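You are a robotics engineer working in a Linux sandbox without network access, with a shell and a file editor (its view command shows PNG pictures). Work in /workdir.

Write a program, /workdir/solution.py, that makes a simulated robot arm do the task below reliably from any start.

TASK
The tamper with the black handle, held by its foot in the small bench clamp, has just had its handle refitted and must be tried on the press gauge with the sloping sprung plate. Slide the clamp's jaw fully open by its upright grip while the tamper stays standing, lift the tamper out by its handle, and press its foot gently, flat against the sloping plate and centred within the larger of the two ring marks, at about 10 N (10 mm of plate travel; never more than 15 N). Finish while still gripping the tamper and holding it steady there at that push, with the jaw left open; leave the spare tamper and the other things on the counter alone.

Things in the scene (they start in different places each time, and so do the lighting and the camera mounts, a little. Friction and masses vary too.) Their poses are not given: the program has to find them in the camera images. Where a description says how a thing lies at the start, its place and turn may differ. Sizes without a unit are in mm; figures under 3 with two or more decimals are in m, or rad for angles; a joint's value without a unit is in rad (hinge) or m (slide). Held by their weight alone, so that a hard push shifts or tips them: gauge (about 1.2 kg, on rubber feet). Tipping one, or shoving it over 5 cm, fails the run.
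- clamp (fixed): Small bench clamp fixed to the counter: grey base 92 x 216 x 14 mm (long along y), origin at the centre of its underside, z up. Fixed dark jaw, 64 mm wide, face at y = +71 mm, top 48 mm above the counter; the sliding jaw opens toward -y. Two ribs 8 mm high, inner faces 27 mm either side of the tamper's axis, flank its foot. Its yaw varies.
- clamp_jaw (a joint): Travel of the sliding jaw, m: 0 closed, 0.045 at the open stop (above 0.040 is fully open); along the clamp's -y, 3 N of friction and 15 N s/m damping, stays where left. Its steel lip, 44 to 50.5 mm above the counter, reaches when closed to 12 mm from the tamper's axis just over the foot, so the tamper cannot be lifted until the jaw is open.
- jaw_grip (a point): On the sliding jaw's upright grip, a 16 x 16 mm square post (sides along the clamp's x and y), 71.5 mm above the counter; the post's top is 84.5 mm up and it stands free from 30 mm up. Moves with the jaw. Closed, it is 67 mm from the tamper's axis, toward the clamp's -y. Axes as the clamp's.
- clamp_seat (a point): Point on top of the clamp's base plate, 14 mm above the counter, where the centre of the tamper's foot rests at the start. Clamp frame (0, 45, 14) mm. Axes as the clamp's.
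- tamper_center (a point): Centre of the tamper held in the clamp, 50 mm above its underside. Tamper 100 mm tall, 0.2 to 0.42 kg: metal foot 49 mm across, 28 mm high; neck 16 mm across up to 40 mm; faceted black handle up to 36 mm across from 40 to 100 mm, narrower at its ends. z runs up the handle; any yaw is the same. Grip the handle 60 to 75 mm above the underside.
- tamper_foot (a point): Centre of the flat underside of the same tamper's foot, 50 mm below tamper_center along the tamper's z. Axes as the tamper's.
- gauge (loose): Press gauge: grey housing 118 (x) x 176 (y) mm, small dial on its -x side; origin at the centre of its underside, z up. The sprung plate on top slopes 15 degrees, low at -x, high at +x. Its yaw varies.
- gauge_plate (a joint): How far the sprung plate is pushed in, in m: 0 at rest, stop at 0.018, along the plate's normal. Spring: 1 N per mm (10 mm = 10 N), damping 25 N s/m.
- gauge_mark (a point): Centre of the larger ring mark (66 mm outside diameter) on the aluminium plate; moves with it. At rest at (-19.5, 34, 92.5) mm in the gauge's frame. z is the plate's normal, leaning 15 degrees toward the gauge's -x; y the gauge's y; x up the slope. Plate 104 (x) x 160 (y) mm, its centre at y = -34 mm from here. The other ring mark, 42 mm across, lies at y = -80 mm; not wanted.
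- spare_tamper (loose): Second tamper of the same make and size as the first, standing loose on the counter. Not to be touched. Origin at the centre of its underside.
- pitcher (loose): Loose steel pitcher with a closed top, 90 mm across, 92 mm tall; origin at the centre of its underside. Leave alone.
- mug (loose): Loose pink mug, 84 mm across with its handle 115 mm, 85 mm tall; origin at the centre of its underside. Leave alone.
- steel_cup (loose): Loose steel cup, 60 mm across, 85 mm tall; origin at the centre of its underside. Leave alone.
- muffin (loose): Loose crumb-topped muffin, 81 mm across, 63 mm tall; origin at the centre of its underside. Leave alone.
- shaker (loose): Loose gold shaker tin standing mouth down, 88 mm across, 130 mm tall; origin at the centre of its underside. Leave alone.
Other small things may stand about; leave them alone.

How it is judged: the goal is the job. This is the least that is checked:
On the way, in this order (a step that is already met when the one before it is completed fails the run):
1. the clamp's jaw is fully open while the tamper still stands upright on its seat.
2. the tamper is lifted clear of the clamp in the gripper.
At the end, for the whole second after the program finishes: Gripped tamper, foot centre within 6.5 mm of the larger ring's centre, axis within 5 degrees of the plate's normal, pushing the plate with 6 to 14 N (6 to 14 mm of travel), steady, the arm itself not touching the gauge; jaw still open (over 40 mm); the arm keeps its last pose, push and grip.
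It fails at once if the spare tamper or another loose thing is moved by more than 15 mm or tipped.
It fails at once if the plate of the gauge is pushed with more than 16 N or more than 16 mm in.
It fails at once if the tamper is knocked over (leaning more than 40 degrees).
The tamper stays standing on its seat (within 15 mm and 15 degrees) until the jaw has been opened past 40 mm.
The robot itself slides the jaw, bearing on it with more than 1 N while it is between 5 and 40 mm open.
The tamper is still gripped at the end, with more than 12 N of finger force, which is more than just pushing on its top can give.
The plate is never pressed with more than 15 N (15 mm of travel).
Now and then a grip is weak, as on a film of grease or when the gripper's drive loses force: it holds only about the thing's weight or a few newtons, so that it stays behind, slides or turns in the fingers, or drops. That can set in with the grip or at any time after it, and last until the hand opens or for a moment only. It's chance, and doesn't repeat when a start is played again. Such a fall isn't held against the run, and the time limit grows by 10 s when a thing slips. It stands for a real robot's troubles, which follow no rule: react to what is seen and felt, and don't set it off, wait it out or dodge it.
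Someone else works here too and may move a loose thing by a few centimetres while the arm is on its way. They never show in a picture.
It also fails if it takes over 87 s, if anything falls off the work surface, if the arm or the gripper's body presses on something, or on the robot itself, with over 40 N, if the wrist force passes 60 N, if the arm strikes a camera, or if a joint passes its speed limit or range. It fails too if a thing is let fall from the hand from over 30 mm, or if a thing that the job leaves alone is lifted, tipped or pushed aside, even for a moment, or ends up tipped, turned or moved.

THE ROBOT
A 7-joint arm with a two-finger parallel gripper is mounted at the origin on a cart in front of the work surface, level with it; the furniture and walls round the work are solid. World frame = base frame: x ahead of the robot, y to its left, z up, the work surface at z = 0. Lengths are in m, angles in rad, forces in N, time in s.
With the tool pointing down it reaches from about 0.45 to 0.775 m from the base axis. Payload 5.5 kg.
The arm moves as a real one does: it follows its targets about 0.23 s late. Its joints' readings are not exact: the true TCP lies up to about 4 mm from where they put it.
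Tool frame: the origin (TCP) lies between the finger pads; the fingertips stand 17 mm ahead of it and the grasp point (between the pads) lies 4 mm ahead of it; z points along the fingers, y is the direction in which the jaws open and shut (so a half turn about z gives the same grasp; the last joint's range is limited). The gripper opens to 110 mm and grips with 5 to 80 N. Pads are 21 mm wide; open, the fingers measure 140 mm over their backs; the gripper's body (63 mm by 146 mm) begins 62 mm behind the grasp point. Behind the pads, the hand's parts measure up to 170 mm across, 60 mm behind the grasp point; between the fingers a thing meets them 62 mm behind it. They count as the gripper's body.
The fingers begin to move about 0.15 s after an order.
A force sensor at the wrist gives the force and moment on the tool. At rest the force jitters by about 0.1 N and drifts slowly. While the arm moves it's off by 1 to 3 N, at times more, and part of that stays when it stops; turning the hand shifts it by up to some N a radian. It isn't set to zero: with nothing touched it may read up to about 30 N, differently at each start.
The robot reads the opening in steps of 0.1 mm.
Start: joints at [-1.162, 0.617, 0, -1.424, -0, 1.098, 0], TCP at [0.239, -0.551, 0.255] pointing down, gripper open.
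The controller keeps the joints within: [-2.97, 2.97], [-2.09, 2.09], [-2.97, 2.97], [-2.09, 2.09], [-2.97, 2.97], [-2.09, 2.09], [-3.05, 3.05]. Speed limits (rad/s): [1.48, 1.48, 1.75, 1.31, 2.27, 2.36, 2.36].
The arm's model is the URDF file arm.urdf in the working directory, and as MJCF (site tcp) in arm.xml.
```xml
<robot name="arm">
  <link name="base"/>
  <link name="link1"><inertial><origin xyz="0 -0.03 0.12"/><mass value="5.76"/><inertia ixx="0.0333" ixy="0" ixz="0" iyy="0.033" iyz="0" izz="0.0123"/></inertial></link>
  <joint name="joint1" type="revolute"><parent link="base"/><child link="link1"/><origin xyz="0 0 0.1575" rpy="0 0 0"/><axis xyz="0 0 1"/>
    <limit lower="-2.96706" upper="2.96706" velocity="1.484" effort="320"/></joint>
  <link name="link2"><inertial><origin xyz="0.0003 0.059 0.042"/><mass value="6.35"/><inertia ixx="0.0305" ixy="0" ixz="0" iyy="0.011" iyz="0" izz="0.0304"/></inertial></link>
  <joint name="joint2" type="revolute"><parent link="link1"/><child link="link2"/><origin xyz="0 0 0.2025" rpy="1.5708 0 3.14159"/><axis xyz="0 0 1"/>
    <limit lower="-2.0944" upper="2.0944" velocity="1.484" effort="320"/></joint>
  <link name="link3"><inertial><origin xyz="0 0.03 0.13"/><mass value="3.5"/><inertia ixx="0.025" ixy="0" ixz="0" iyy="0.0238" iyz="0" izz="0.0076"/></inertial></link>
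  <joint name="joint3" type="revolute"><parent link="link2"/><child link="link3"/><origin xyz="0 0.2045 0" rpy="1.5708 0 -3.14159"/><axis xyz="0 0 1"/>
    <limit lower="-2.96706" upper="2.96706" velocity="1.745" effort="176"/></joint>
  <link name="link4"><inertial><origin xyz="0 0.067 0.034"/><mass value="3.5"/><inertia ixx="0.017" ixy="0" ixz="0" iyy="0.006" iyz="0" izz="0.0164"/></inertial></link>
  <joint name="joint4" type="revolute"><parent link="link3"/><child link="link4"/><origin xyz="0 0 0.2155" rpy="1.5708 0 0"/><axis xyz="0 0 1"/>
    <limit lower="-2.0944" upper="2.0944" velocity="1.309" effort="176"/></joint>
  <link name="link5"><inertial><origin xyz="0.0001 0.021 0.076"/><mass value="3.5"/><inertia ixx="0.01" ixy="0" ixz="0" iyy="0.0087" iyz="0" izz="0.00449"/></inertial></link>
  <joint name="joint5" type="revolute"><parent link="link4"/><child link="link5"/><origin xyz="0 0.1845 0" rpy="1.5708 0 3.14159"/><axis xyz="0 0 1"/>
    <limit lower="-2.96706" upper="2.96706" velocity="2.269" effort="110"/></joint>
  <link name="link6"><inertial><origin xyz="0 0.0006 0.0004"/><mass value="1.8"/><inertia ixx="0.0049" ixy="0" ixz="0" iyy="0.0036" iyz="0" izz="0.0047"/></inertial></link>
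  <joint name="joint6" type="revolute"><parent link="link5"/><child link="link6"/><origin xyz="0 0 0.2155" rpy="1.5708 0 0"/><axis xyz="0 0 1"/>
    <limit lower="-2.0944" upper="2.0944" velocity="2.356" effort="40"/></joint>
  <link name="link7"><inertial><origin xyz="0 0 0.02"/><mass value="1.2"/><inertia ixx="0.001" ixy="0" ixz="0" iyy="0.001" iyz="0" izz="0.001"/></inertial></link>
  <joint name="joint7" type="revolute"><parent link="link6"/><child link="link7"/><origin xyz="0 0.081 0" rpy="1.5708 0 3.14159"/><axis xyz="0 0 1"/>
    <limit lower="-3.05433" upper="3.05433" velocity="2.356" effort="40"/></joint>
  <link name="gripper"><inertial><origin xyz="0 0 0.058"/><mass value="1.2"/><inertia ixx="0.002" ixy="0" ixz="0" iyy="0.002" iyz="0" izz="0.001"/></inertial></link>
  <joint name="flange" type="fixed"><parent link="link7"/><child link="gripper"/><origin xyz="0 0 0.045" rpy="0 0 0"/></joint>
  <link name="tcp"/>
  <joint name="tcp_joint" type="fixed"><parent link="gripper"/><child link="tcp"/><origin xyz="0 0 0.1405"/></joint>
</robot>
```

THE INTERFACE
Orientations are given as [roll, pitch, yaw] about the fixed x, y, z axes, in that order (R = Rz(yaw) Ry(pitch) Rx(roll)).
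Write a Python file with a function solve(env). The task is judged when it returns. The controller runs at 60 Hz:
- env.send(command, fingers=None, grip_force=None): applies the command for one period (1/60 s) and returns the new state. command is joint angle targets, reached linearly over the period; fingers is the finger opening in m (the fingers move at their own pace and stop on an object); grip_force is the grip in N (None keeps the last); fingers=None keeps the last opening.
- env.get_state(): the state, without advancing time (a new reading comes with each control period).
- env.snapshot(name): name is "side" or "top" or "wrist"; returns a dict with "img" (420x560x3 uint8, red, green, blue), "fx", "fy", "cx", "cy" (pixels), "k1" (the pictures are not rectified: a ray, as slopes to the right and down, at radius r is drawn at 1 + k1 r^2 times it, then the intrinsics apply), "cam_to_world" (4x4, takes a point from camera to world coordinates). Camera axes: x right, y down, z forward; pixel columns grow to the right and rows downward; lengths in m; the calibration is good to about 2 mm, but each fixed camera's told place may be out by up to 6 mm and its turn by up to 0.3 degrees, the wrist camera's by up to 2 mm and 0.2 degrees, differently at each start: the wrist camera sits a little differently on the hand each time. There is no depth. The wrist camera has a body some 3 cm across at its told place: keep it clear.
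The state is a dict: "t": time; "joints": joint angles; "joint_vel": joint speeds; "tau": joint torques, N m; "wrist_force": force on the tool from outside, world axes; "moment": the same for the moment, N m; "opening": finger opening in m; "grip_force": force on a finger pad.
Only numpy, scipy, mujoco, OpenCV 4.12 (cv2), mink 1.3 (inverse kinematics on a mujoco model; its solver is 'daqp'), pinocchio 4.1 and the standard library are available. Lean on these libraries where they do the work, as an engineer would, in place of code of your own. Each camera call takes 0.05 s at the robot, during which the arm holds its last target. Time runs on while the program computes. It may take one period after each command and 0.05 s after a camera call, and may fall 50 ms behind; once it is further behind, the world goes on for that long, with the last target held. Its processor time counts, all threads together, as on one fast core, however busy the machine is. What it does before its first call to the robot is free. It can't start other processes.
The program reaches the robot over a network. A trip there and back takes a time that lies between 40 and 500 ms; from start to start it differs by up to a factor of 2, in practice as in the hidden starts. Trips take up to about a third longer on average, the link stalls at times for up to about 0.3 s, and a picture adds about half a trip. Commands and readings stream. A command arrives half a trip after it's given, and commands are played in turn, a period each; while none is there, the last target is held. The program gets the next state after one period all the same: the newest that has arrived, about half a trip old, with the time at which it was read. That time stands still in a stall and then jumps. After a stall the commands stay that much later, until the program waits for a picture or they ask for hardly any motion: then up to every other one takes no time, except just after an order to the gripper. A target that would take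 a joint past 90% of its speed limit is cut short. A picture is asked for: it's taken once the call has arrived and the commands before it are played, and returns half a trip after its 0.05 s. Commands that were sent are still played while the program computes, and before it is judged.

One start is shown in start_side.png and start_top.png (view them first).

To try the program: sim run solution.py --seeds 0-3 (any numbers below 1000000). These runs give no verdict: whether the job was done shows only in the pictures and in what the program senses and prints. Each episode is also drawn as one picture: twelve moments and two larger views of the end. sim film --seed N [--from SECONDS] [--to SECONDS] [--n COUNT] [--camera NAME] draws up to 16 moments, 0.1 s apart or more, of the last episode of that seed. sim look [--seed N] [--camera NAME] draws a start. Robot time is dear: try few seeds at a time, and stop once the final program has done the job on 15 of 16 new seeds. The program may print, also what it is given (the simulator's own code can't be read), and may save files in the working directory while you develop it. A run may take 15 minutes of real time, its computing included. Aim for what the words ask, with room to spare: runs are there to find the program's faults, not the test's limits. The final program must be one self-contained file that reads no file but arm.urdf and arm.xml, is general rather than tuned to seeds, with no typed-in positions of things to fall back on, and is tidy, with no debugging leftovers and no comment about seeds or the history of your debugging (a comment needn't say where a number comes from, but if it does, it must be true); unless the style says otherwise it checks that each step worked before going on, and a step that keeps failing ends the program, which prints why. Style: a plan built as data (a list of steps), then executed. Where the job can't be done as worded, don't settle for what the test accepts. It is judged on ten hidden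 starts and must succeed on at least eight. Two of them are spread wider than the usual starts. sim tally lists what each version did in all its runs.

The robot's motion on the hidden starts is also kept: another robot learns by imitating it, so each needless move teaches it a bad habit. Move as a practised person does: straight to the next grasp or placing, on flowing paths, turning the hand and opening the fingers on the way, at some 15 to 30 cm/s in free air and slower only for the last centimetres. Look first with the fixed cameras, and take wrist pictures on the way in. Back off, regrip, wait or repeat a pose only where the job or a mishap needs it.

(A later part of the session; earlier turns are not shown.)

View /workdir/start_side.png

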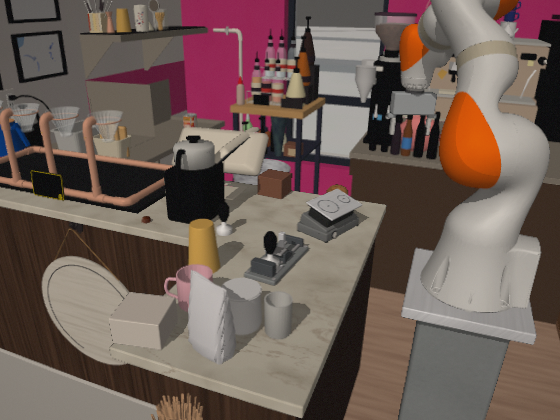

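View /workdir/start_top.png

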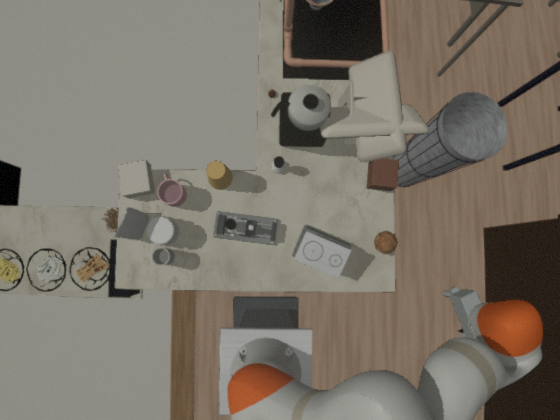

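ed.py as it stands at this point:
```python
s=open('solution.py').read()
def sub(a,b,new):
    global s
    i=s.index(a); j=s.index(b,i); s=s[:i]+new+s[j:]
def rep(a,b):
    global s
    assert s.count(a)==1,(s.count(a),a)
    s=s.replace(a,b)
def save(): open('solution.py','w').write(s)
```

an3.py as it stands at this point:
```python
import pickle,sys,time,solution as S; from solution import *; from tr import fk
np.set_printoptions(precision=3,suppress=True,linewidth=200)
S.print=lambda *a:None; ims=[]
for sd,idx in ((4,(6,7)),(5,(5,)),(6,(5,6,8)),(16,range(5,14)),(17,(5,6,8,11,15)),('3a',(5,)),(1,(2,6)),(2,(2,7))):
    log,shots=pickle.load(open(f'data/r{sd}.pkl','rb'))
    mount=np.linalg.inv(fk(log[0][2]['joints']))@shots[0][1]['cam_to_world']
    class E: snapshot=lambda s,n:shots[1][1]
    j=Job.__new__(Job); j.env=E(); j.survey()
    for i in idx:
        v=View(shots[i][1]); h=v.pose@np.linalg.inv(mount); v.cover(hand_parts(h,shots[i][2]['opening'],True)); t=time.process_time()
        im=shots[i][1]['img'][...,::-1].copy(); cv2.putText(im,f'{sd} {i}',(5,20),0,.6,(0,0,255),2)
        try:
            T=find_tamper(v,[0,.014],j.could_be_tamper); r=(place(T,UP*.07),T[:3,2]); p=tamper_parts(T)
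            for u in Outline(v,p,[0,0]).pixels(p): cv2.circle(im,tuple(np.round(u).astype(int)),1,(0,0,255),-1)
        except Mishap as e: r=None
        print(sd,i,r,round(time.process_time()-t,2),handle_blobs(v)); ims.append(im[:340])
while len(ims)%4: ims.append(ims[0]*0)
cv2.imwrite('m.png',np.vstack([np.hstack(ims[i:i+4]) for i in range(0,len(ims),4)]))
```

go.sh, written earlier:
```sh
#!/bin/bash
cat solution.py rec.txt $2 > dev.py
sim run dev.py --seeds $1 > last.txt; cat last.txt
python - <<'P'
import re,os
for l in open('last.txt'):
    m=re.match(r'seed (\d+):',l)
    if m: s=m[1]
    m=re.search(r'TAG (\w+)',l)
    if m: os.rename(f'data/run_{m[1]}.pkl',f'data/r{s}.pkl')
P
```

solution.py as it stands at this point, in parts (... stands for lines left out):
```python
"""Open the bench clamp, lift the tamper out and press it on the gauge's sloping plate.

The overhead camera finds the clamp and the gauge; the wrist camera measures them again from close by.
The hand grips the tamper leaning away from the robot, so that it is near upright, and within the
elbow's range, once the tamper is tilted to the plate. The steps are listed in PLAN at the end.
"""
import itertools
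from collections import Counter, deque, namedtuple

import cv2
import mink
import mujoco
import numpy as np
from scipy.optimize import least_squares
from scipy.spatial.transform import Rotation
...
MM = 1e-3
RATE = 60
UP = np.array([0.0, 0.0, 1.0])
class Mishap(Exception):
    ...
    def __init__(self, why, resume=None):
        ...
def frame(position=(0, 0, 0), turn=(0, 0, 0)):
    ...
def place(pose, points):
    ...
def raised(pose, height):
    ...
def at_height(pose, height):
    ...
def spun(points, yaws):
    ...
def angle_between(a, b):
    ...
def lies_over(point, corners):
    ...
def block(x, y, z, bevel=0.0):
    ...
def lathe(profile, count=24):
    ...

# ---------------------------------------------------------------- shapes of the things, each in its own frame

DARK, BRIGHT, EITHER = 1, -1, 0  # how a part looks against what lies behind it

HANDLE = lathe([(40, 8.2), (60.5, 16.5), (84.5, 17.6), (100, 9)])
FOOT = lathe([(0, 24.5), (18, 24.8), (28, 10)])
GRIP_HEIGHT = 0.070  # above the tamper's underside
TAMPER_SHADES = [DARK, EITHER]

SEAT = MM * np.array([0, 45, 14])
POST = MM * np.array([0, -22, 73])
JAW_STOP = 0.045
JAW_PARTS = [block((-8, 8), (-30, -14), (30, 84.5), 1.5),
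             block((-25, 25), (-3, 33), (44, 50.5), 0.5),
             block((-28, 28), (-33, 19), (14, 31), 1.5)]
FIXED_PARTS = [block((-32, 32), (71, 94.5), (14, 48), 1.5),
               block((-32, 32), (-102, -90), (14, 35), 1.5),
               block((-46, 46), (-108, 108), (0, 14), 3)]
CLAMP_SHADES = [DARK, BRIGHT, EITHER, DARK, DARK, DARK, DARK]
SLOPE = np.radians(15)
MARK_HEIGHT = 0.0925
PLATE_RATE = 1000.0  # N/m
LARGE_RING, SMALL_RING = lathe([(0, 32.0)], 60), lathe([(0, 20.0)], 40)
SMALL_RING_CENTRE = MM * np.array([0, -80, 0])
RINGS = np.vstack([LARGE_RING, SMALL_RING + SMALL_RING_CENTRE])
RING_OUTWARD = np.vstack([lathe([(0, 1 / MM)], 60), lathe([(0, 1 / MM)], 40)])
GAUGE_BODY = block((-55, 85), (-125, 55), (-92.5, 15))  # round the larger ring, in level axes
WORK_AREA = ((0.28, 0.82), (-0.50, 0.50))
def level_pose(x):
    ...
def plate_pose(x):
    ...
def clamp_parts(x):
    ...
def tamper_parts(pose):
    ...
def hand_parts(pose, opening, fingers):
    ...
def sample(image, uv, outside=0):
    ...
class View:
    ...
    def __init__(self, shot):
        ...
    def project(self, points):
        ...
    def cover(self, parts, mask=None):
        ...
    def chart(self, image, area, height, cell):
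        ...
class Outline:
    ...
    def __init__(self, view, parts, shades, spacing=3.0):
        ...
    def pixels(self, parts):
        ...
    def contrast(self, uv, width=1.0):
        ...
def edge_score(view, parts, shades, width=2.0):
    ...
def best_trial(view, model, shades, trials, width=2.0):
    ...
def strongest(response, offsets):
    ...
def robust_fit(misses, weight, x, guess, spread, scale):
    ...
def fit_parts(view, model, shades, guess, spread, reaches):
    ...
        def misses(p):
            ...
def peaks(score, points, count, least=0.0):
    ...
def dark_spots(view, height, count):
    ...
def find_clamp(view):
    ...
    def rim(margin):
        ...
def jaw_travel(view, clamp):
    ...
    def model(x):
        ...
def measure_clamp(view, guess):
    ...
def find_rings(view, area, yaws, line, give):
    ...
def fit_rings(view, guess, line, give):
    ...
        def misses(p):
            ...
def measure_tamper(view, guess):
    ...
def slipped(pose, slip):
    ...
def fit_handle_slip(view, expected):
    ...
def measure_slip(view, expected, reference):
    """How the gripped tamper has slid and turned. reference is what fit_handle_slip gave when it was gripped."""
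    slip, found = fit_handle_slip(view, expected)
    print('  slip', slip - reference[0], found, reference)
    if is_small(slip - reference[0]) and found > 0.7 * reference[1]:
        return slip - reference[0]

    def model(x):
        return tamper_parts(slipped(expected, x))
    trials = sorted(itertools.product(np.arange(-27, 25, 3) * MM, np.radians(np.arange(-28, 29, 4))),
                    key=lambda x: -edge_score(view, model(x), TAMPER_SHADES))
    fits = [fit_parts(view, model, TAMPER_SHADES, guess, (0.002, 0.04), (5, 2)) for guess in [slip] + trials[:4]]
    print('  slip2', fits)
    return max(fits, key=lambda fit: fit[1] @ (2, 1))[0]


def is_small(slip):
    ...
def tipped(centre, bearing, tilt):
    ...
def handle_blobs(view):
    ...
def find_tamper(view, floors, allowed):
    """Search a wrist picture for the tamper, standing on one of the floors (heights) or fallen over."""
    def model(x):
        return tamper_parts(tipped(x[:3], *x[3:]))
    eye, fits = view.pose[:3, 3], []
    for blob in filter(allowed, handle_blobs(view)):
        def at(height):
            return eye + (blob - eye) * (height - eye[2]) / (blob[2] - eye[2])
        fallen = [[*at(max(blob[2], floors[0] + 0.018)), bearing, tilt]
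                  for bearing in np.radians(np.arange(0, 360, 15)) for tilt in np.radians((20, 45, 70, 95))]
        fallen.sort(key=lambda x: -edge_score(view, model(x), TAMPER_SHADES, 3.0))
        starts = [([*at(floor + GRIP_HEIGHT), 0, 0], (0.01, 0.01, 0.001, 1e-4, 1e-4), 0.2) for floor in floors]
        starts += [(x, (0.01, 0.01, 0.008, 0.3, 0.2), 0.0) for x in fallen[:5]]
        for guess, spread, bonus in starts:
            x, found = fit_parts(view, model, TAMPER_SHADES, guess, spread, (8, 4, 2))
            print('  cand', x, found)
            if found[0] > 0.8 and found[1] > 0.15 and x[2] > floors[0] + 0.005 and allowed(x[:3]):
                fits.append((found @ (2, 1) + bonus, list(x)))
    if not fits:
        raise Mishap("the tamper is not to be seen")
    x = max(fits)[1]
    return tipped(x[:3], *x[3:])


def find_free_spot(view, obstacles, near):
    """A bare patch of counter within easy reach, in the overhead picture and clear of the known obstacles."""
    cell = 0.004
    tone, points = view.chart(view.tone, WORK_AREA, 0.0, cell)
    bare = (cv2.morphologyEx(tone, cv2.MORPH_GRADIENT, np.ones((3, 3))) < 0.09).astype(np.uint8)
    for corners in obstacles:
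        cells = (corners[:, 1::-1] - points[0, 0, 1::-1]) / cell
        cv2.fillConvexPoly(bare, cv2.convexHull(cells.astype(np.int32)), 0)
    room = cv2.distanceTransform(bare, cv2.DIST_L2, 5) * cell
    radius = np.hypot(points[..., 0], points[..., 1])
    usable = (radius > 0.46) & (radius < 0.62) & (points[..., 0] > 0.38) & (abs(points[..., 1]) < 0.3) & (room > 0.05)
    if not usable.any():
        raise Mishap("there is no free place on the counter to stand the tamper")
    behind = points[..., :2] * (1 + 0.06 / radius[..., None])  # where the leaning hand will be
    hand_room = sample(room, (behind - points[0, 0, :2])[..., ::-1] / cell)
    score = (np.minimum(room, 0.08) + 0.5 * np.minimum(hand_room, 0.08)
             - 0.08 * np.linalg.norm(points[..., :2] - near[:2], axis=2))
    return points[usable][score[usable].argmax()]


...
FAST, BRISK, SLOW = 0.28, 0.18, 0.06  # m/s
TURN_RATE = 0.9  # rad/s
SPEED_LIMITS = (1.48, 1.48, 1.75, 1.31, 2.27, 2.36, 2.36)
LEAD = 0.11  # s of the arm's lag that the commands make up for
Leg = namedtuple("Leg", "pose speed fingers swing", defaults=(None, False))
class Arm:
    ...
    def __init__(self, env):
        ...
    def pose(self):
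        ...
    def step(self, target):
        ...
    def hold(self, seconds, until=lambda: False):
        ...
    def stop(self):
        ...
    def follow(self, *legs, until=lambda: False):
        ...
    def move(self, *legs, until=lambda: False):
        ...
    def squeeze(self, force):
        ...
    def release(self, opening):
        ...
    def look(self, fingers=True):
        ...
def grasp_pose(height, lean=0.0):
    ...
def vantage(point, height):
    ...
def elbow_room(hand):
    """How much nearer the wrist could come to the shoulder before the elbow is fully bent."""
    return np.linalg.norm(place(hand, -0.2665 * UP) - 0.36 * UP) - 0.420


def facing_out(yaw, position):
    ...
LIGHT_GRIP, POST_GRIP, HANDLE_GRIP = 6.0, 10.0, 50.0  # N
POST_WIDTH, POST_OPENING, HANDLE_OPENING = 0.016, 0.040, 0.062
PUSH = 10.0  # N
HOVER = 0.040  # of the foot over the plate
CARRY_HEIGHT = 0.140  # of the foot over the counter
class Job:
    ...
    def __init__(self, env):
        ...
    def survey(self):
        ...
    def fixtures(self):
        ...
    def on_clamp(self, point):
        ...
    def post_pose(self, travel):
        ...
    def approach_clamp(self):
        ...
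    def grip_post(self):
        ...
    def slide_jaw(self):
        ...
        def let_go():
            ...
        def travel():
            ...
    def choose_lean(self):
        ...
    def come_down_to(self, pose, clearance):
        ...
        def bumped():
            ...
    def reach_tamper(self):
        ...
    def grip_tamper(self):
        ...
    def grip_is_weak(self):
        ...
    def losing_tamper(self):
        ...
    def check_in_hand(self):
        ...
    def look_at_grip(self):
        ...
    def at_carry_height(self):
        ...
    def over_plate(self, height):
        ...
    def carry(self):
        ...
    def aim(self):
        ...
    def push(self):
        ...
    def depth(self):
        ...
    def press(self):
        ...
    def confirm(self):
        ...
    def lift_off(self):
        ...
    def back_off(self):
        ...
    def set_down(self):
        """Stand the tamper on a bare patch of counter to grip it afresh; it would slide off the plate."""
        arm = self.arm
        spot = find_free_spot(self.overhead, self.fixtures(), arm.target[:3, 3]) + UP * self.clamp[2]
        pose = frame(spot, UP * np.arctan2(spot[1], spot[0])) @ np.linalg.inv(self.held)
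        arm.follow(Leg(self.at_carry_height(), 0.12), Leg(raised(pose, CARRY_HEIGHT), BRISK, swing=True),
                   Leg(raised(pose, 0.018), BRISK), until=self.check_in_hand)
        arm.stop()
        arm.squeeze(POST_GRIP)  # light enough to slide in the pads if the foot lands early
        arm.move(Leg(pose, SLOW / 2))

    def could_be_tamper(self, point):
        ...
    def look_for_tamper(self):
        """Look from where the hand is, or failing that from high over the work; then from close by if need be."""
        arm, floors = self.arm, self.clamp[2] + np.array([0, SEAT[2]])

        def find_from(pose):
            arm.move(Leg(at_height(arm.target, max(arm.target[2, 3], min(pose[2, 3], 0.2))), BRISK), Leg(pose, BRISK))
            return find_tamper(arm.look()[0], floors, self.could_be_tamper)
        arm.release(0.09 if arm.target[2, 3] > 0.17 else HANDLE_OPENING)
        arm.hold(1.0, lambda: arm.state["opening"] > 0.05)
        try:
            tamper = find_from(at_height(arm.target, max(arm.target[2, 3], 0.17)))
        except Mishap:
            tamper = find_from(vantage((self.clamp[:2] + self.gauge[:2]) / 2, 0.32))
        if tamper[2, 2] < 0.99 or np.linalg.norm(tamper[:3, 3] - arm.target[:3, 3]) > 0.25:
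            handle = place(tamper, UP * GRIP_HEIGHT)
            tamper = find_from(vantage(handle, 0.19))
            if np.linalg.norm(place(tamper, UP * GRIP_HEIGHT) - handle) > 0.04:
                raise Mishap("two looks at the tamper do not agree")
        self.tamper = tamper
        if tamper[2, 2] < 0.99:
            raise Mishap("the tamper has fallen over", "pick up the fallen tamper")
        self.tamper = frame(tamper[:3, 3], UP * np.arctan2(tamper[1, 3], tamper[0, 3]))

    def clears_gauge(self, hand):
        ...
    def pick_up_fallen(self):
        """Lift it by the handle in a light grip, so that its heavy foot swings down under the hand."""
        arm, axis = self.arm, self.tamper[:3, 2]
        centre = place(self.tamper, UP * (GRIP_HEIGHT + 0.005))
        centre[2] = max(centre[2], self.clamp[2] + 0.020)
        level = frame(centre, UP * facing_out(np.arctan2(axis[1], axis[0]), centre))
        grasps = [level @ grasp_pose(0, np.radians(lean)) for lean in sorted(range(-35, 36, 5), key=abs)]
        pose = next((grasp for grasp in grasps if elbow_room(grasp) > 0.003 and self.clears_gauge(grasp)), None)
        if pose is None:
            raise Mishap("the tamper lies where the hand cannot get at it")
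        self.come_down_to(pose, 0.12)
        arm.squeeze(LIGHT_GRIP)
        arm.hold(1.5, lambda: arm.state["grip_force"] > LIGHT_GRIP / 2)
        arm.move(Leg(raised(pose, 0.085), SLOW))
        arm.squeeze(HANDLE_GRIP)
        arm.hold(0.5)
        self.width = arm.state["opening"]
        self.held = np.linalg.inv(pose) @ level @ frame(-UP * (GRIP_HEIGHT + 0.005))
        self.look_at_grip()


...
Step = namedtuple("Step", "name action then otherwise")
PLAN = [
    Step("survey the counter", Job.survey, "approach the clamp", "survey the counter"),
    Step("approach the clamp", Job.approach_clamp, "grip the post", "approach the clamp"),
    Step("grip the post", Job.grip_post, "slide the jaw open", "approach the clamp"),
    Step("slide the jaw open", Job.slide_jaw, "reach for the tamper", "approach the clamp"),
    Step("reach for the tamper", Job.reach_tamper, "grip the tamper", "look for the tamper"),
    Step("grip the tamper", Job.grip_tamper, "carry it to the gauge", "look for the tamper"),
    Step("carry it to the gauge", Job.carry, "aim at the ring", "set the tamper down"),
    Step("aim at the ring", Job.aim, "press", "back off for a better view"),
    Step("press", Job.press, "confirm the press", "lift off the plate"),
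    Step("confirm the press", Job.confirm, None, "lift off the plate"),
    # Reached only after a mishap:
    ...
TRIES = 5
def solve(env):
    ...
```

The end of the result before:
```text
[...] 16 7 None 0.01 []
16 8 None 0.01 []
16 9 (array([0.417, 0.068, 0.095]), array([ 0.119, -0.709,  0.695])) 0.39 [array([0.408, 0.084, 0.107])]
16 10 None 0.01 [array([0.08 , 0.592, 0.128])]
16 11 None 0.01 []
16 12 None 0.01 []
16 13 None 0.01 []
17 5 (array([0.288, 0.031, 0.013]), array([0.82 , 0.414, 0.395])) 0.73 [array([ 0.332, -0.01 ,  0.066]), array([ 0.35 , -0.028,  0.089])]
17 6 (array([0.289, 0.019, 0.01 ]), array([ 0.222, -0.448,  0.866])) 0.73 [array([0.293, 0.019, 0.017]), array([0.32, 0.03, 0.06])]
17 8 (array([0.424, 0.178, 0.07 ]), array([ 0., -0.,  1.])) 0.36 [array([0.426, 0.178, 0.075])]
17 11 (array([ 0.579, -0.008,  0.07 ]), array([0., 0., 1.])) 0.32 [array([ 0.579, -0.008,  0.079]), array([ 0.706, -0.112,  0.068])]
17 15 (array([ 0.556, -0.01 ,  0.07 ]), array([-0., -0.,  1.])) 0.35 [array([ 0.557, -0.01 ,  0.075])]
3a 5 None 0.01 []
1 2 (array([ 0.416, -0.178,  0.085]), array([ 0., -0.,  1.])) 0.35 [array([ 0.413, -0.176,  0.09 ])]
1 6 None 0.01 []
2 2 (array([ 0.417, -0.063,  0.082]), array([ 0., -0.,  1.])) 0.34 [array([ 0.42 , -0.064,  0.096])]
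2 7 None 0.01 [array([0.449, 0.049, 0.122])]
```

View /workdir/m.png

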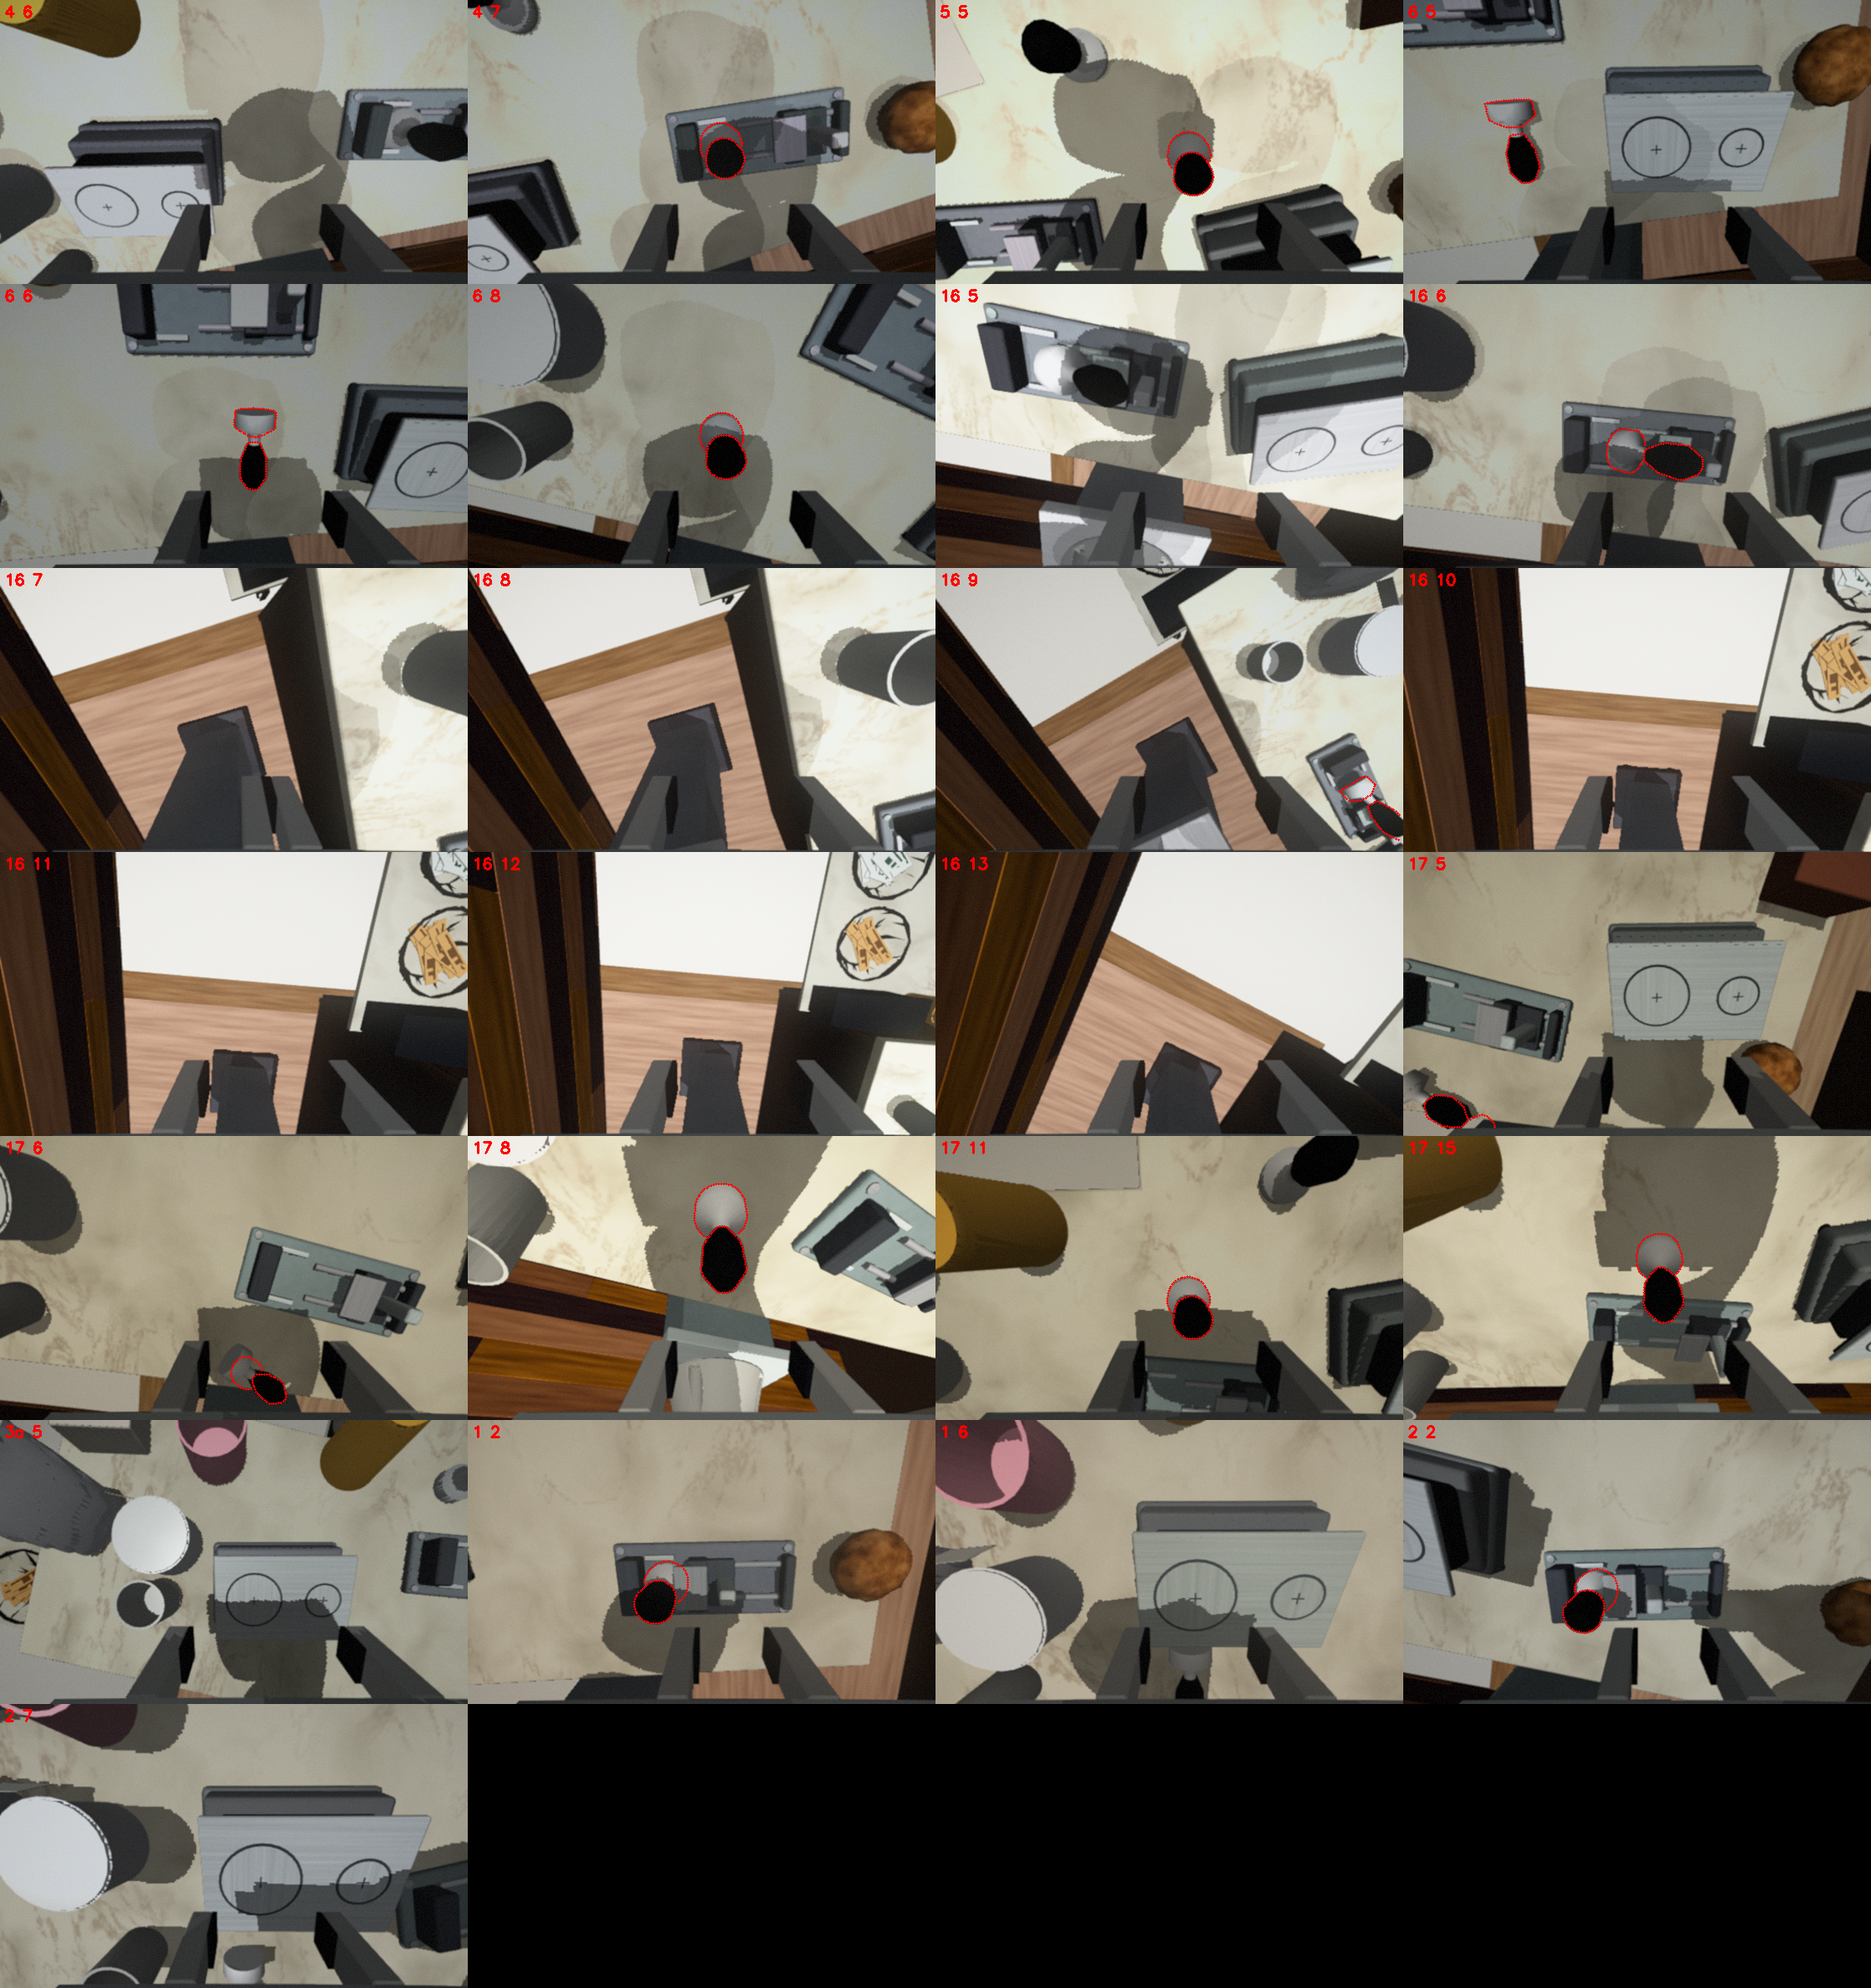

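```bash
cd /workdir; python - <<'E'
from ed import *
rep('''    eye, fits = view.pose[:3, 3], []
''','''
    def above_counter(x):
        return np.vstack(model(x))[:, 2].min() > floors[0] - 0.012
    eye, fits = view.pose[:3, 3], []
''')
rep("        fallen.sort(key=lambda x: -edge_score(view, model(x), TAMPER_SHADES, 3.0))","        fallen = sorted(filter(above_counter, fallen), key=lambda x: -edge_score(view, model(x), TAMPER_SHADES, 3.0))")
rep("0, 0], (0.01, 0.01, 0.001, 1e-4, 1e-4), 0.2)","0, 0], (0.01, 0.01, 0.001, 1e-4, 1e-4), True)")
rep("0.3, 0.2), 0.0)","0.3, 0.2), False)")
rep("for guess, spread, bonus in","for guess, spread, standing in")
rep("found[1] > 0.15 and x[2] > floors[0] + 0.005 and","(standing or found[1] > 0.15) and above_counter(x) and")
rep("+ bonus,","+ 0.2 * standing,")
sub("        try:\n            tamper = find_from","        if tamper[2, 2] < 0.99 or",'''        for pose in (at_height(arm.target, max(arm.target[2, 3], 0.17)), vantage(self.tamper[:3, 3], 0.2)):
            with contextlib.suppress(Mishap):
                tamper = find_from(pose)
                break
        else:
            tamper = find_from(vantage((self.clamp[:2] + self.gauge[:2]) / 2, 0.32))
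''')
rep("import itertools","import contextlib\nimport itertools")
rep("Look from where the hand is, or failing that from high over the work; then from close by if need be.","Look from here, else over where it last stood, else from high up; then from close by if need be.")
save()
E
OMP_NUM_THREADS=1 python an3.py | cut -c1-110 | grep -v None
(echo "MODE='drop';DROP=62;POSTF=0"; cat inj.txt) > x.txt; ./go.sh 16 x.txt | grep -v cand
(echo "MODE='drop';DROP=85;POSTF=0"; cat inj.txt) > x.txt; ./go.sh 18 x.txt | grep -v cand
```

```text
4 7 (array([ 0.458, -0.183,  0.084]), array([-0., -0.,  1.])) 0.46 [array([ 0.459, -0.184,  0.097])]
5 5 (array([ 0.564, -0.152,  0.066]), array([0., 0., 1.])) 0.36 [array([ 0.564, -0.152,  0.073]), array([ 0.69
6 5 (array([ 0.395, -0.033,  0.017]), array([-0.994,  0.089, -0.063])) 0.34 [array([ 0.398, -0.044,  0.037])]
6 6 (array([ 0.396, -0.038,  0.016]), array([-0.994,  0.099, -0.056])) 0.64 [array([ 0.389, -0.038,  0.006]), 
6 8 (array([0.439, 0.143, 0.07 ]), array([ 0., -0.,  1.])) 0.35 [array([0.44 , 0.144, 0.08 ])]
16 6 (array([0.421, 0.053, 0.076]), array([ 0.141, -0.781,  0.608])) 0.42 [array([0.421, 0.052, 0.075])]
16 9 (array([0.417, 0.068, 0.095]), array([ 0.119, -0.709,  0.695])) 0.36 [array([0.408, 0.084, 0.107])]
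17 6 (array([0.301, 0.023, 0.027]), array([-0.578, -0.781, -0.236])) 0.66 [array([0.293, 0.019, 0.017]), array
17 8 (array([0.424, 0.178, 0.07 ]), array([ 0., -0.,  1.])) 0.36 [array([0.426, 0.178, 0.075])]
17 11 (array([ 0.579, -0.008,  0.07 ]), array([0., 0., 1.])) 0.33 [array([ 0.579, -0.008,  0.079]), array([ 0.
17 15 (array([ 0.556, -0.01 ,  0.07 ]), array([-0., -0.,  1.])) 0.36 [array([ 0.557, -0.01 ,  0.075])]
1 2 (array([ 0.416, -0.178,  0.085]), array([ 0., -0.,  1.])) 0.35 [array([ 0.413, -0.176,  0.09 ])]
2 2 (array([ 0.417, -0.063,  0.082]), array([ 0., -0.,  1.])) 0.35 [array([ 0.42 , -0.064,  0.096])]
seed 16: ran (50.48 s, 1.59 s of it while the program computed)
  peaks (forces smoothed over 0.04 s; joint_speed as a share of its limit): {'wrist_N': 21.73, 'joint_speed': 0.6}; upsets: ['gauge was moved 20 mm at 2.0 s']
  printed:
      rings [ 0.3895 -0.1537  0.0925  0.3941] 60 40 100
      clamp [ 0.4142  0.0779  0.0001  0.0685 -0.0005  0.0007  0.0008] [1.     0.7143 0.9091 0.7097 0.9388 0.9444 1.    ]
      tamper [0.0023 0.0001 0.0026] [1.     0.6892]
      jaw 0.046879021720158676 24.000000000000004 0.033872 49.880644707300235
    11.8 s, carry it to the gauge: the tamper has left the fingers
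    14.2 s, look for the tamper: the tamper has fallen over
      slip [-0.0003  0.0154] 0.22 (array([ 0.0001, -0.0206]), np.float64(1.0))
      slip2 [(array([-0.0011, -0.0479]), array([0.26  , 0.4231])), (array([-0.0094, -0.0559]), array([0.68  , 0.4231])), (array([-0.0096, -0.0796]), array([0.76  , 0.3704])), (array([-0.0111, -0.261 ]), array([0.4545, 0.5082])), (array([-0.011 , -0.2526]), array([0.5091, 0.4754]))]
      tamper [0.0015 0.0003 0.0006] [1.     0.2055]
      slip [0.0001 0.0041] 1.0 (array([-0.0001, -0.0029]), np.float64(1.0))
      rings [ 0.4066 -0.1518  0.0933  0.4032] 47 40 87
      press 9.461707622407934 0.014379438432513863 0.014799334715188385
      slip [0.0004 0.0014] 0.08333333333333333 (array([-0.0001, -0.0029]), np.float64(1.0))
      slip2 [(array([ 0.0015, -0.097 ]), array([0.0541, 0.36  ])), (array([ 0.0111, -0.3179]), array([0.7143, 0.4783])), (array([ 0.0109, -0.36  ]), array([0.6857, 0.4839])), (array([ 0.0109, -0.2869]), array([0.7714, 0.4457])), (array([0.0076, 0.0968]), array([1.    , 0.3714]))]
    35.1 s, confirm the press: the tamper has slipped in the fingers
      tamper [0.0004 0.0001 0.0002] [1.     0.2254]
      slip [ 0.0002 -0.0017] 1.0 (array([ 0.    , -0.0051]), np.float64(1.0))
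      rings [ 0.4066 -0.1521  0.0935  0.4041] 38 40 78
      press 9.47513145803266 0.008698166987008033 0.009199179169065447
      slip [-0.0002  0.0056] 1.0 (array([ 0.    , -0.0051]), np.float64(1.0))
      rings [ 0.409  -0.1514  0.0847  0.404 ] 37 40 77
    Pressing: push 9.9 N, plate travel 9.1 mm, foot 0.9 mm off centre and 0.3 degrees off square
    end 49.025
    TAG 15642d
seed 16 drawn, picture: /workdir/pics/film_40_16.png
1 run
seed 18: stopped at 25.37 s: the force at the wrist passed 60 N (25.37 s, 0.95 s of it while the program computed)
  peaks (forces smoothed over 0.04 s; joint_speed as a share of its limit): {'wrist_N': 61.04, 'joint_speed': 0.6}
  printed:
      rings [0.4181 0.1135 0.0925 0.058 ] 60 40 100
      clamp [ 0.5797 -0.1674  0.0006 -0.3269 -0.0003 -0.0007  0.0004] [1.     0.9444 0.9615 0.75   0.96   0.8909 1.    ]
      tamper [ 0.0013 -0.0006  0.0016] [1.     0.8356]
      jaw 0.046654578042682825 23.0 0.033872 49.917133425260545
    12.2 s, carry it to the gauge: the tamper has left the fingers
    17.3 s, look for the tamper: the tamper has fallen over
      slip [0.0005 0.1297] 0.3673469387755102 (array([-0.    , -0.0146]), np.float64(1.0))
      slip2 [(array([0.0005, 0.0985]), array([0.5217, 0.    ])), (array([ 0.0172, -0.0555]), array([0.5357, 0.    ])), (array([ 0.0174, -0.0804]), array([0.5806, 0.    ])), (array([0.0008, 0.1189]), array([0.4565, 0.    ])), (array([0.0003, 0.0776]), array([0.5217, 0.    ]))]
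seed 18 drawn, picture: /workdir/pics/film_41_18.png
1 run
```

```bash
cd /workdir; grep cand last.txt | tail -8; sim film --seed 18 --from 17 --to 25.3 --n 12 --camera wrist
```

View /workdir/pics/film_41_18.png

```text
      cand [ 0.5101 -0.1145  0.0177  5.8751  1.3181] [0.5556 0.1892]
      cand [ 0.5103 -0.1159  0.0053 -0.     -0.    ] [0.6053 0.5926]
      cand [ 0.5131 -0.1158  0.0125  0.     -0.    ] [0.5128 0.6071]
      cand [ 0.5201 -0.1173  0.0195  2.9974  1.8488] [0.8846 0.8148]
      cand [ 0.5201 -0.1173  0.0192  3.0075  1.8424] [0.8846 0.8148]
      cand [ 0.5154 -0.117   0.0099  6.1161  1.8441] [0.8846 0.    ]
      cand [ 0.5143 -0.1168  0.0101 -0.1509  1.663 ] [0.8235 0.    ]
      cand [ 0.5199 -0.1149  0.0217  3.2509  1.9266] [0.4314 0.4643]
picture: /workdir/pics/part_0_18.png
```

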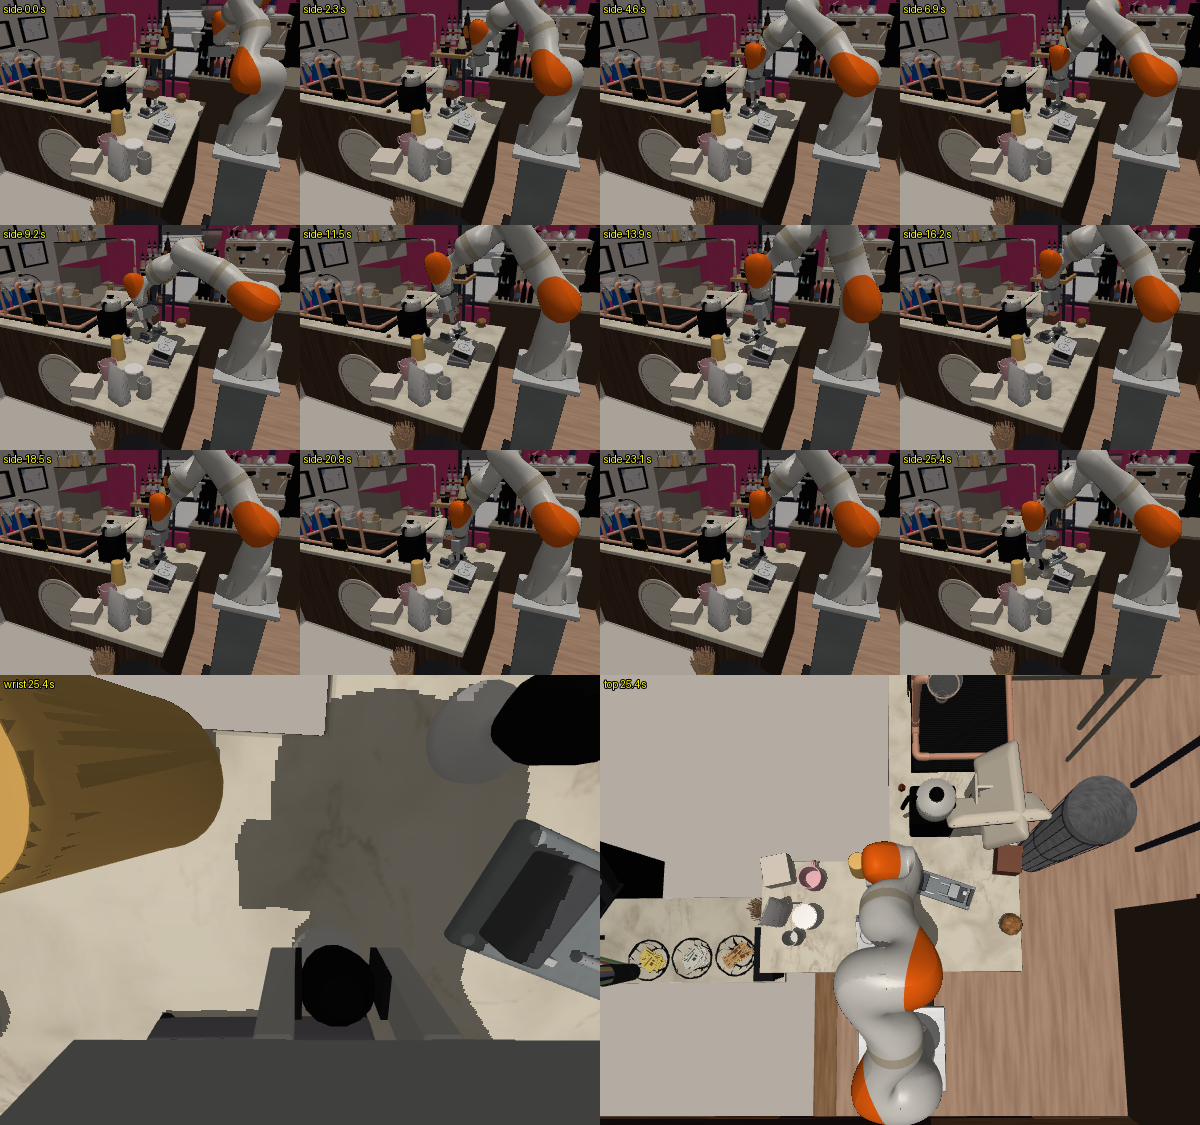

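View /workdir/pics/part_0_18.png

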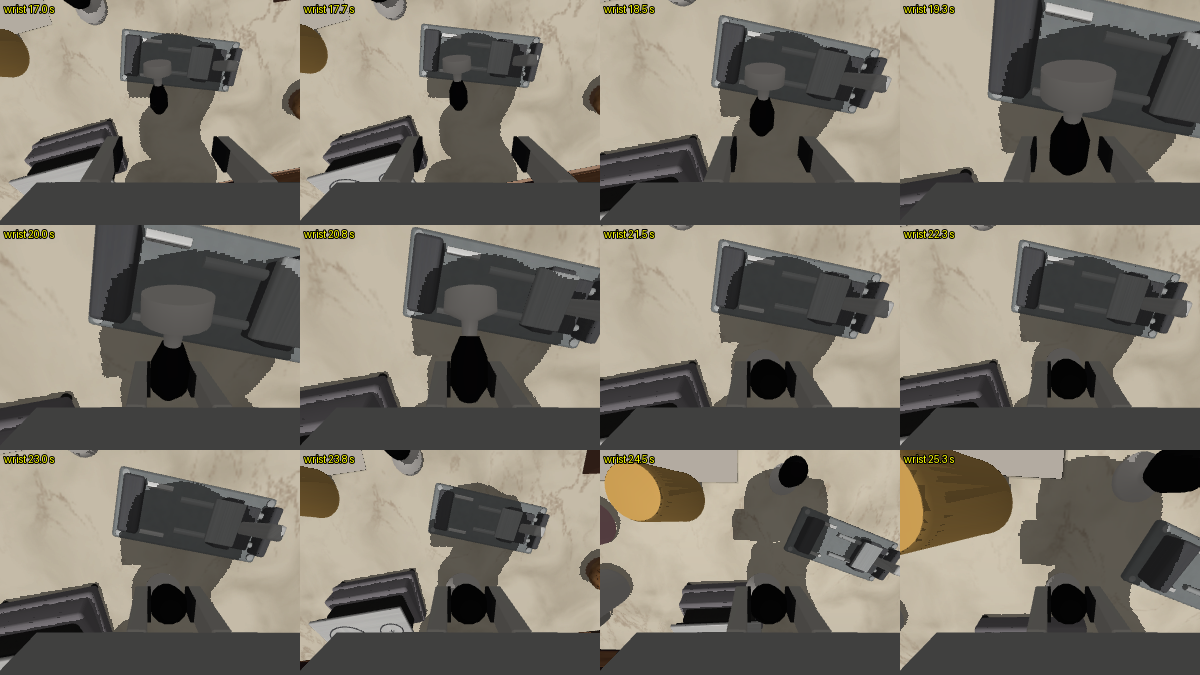

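```bash
cd /workdir; python - <<'E'
from ed import *
rep("    return max(fits, key=lambda fit: fit[1] @ (2, 1))[0]\n","""    slip, found = max(fits, key=lambda fit: fit[1] @ (2, 1))
    return slip if found[0] > 0.75 else np.array([-0.010, 0.0])  # when in doubt, take it to hang low
""")
rep("centre = place(self.tamper, UP * (GRIP_HEIGHT + 0.005))","centre = place(self.tamper, UP * (WIDEST_HEIGHT - 0.004))")
rep("""        arm.hold(0.5)
        self.width = arm.state["opening"]
        self.held = np.linalg.inv(pose) @ level @ frame(-UP * (GRIP_HEIGHT + 0.005))
        self.look_at_grip()
""","""        arm.hold(0.3)
        self.check_in_hand()
        self.held = np.linalg.inv(pose) @ level @ frame(-UP * (WIDEST_HEIGHT + 0.003))
""")
rep("GRIP_HEIGHT = 0.070  # above","GRIP_HEIGHT, WIDEST_HEIGHT = 0.070, 0.0845  # on the handle, above")
rep("def find_free_spot(view, obstacles, near):","def find_free_spot(view, obstacles, near, least_radius):")
rep("(radius > 0.46)","(radius > least_radius)")
rep("        spot = find_free_spot(self.overhead, self.fixtures(), arm.target[:3, 3]) + UP * self.clamp[2]","""        wrist = place(np.linalg.inv(self.held), WRIST)
        spot = find_free_spot(self.overhead, self.fixtures(), arm.target[:3, 3], max(0.46, 0.435 - wrist[0]))
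        spot = spot + UP * self.clamp[2]""")
rep("place(hand, -0.2665 * UP) - 0.36 * UP","place(hand, WRIST) - SHOULDER")
rep("LEAD = ","SHOULDER, WRIST = 0.36 * UP, -0.2665 * UP  # in the base frame, in the tool frame\nLEAD = ")
save()
E
(echo "MODE='drop';DROP=85;POSTF=0"; cat inj.txt) > x.txt; ./go.sh 18-19 x.txt | grep -v cand
```

```text
seed 18: ran (36.82 s, 1.02 s of it while the program computed)
  peaks (forces smoothed over 0.04 s; joint_speed as a share of its limit): {'wrist_N': 19.56, 'joint_speed': 0.6}
  printed:
      rings [0.4181 0.1135 0.0925 0.058 ] 60 40 100
      clamp [ 0.5797 -0.1674  0.0006 -0.3269 -0.0003 -0.0007  0.0004] [1.     0.9444 0.9615 0.75   0.96   0.8909 1.    ]
      tamper [ 0.0013 -0.0006  0.0016] [1.     0.8219]
      jaw 0.04665811858596542 23.0 0.033872 49.917013194499305
    12.3 s, carry it to the gauge: the tamper has left the fingers
    17.3 s, look for the tamper: the tamper has fallen over
      tamper [ 0.0022 -0.0002  0.0028] [1.     0.1233]
      slip [-0.0001  0.0092] 1.0 (array([-0.0005,  0.0174]), np.float64(1.0))
      rings [0.4104 0.107  0.0941 0.0701] 39 40 79
      press 9.574474584440884 0.008447691012099728 0.008887258754998446
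      slip [ 0.0003 -0.0072] 1.0 (array([-0.0005,  0.0174]), np.float64(1.0))
      rings [0.413  0.1069 0.0857 0.0706] 37 40 77
    Pressing: push 9.9 N, plate travel 8.8 mm, foot 0.4 mm off centre and 0.4 degrees off square
    end 35.3167
    TAG 44e38e
seed 19: stopped at 19.83 s: the force at the wrist passed 60 N (19.83 s, 0.49 s of it while the program computed)
  peaks (forces smoothed over 0.04 s; joint_speed as a share of its limit): {'wrist_N': 64.71, 'joint_speed': 0.37}
  printed:
      rings [0.4596 0.1224 0.0925 0.0167] 60 40 100
      clamp [ 0.5035 -0.2303 -0.0002  0.0085 -0.     -0.0006 -0.0001] [1.     0.75   0.9434 0.9375 0.9412 0.9074 1.    ]
      tamper [0.0008 0.0005 0.002 ] [0.8824 0.7692]
      jaw 0.04606944444819619 14.0 0.033872 49.807564691358124
    11.9 s, carry it to the gauge: the tamper has left the fingers
    16.7 s, look for the tamper: the tamper has fallen over
seed 18 drawn, picture: /workdir/pics/film_43_18.png
seed 19 drawn, picture: /workdir/pics/film_43_19.png
2 run
```

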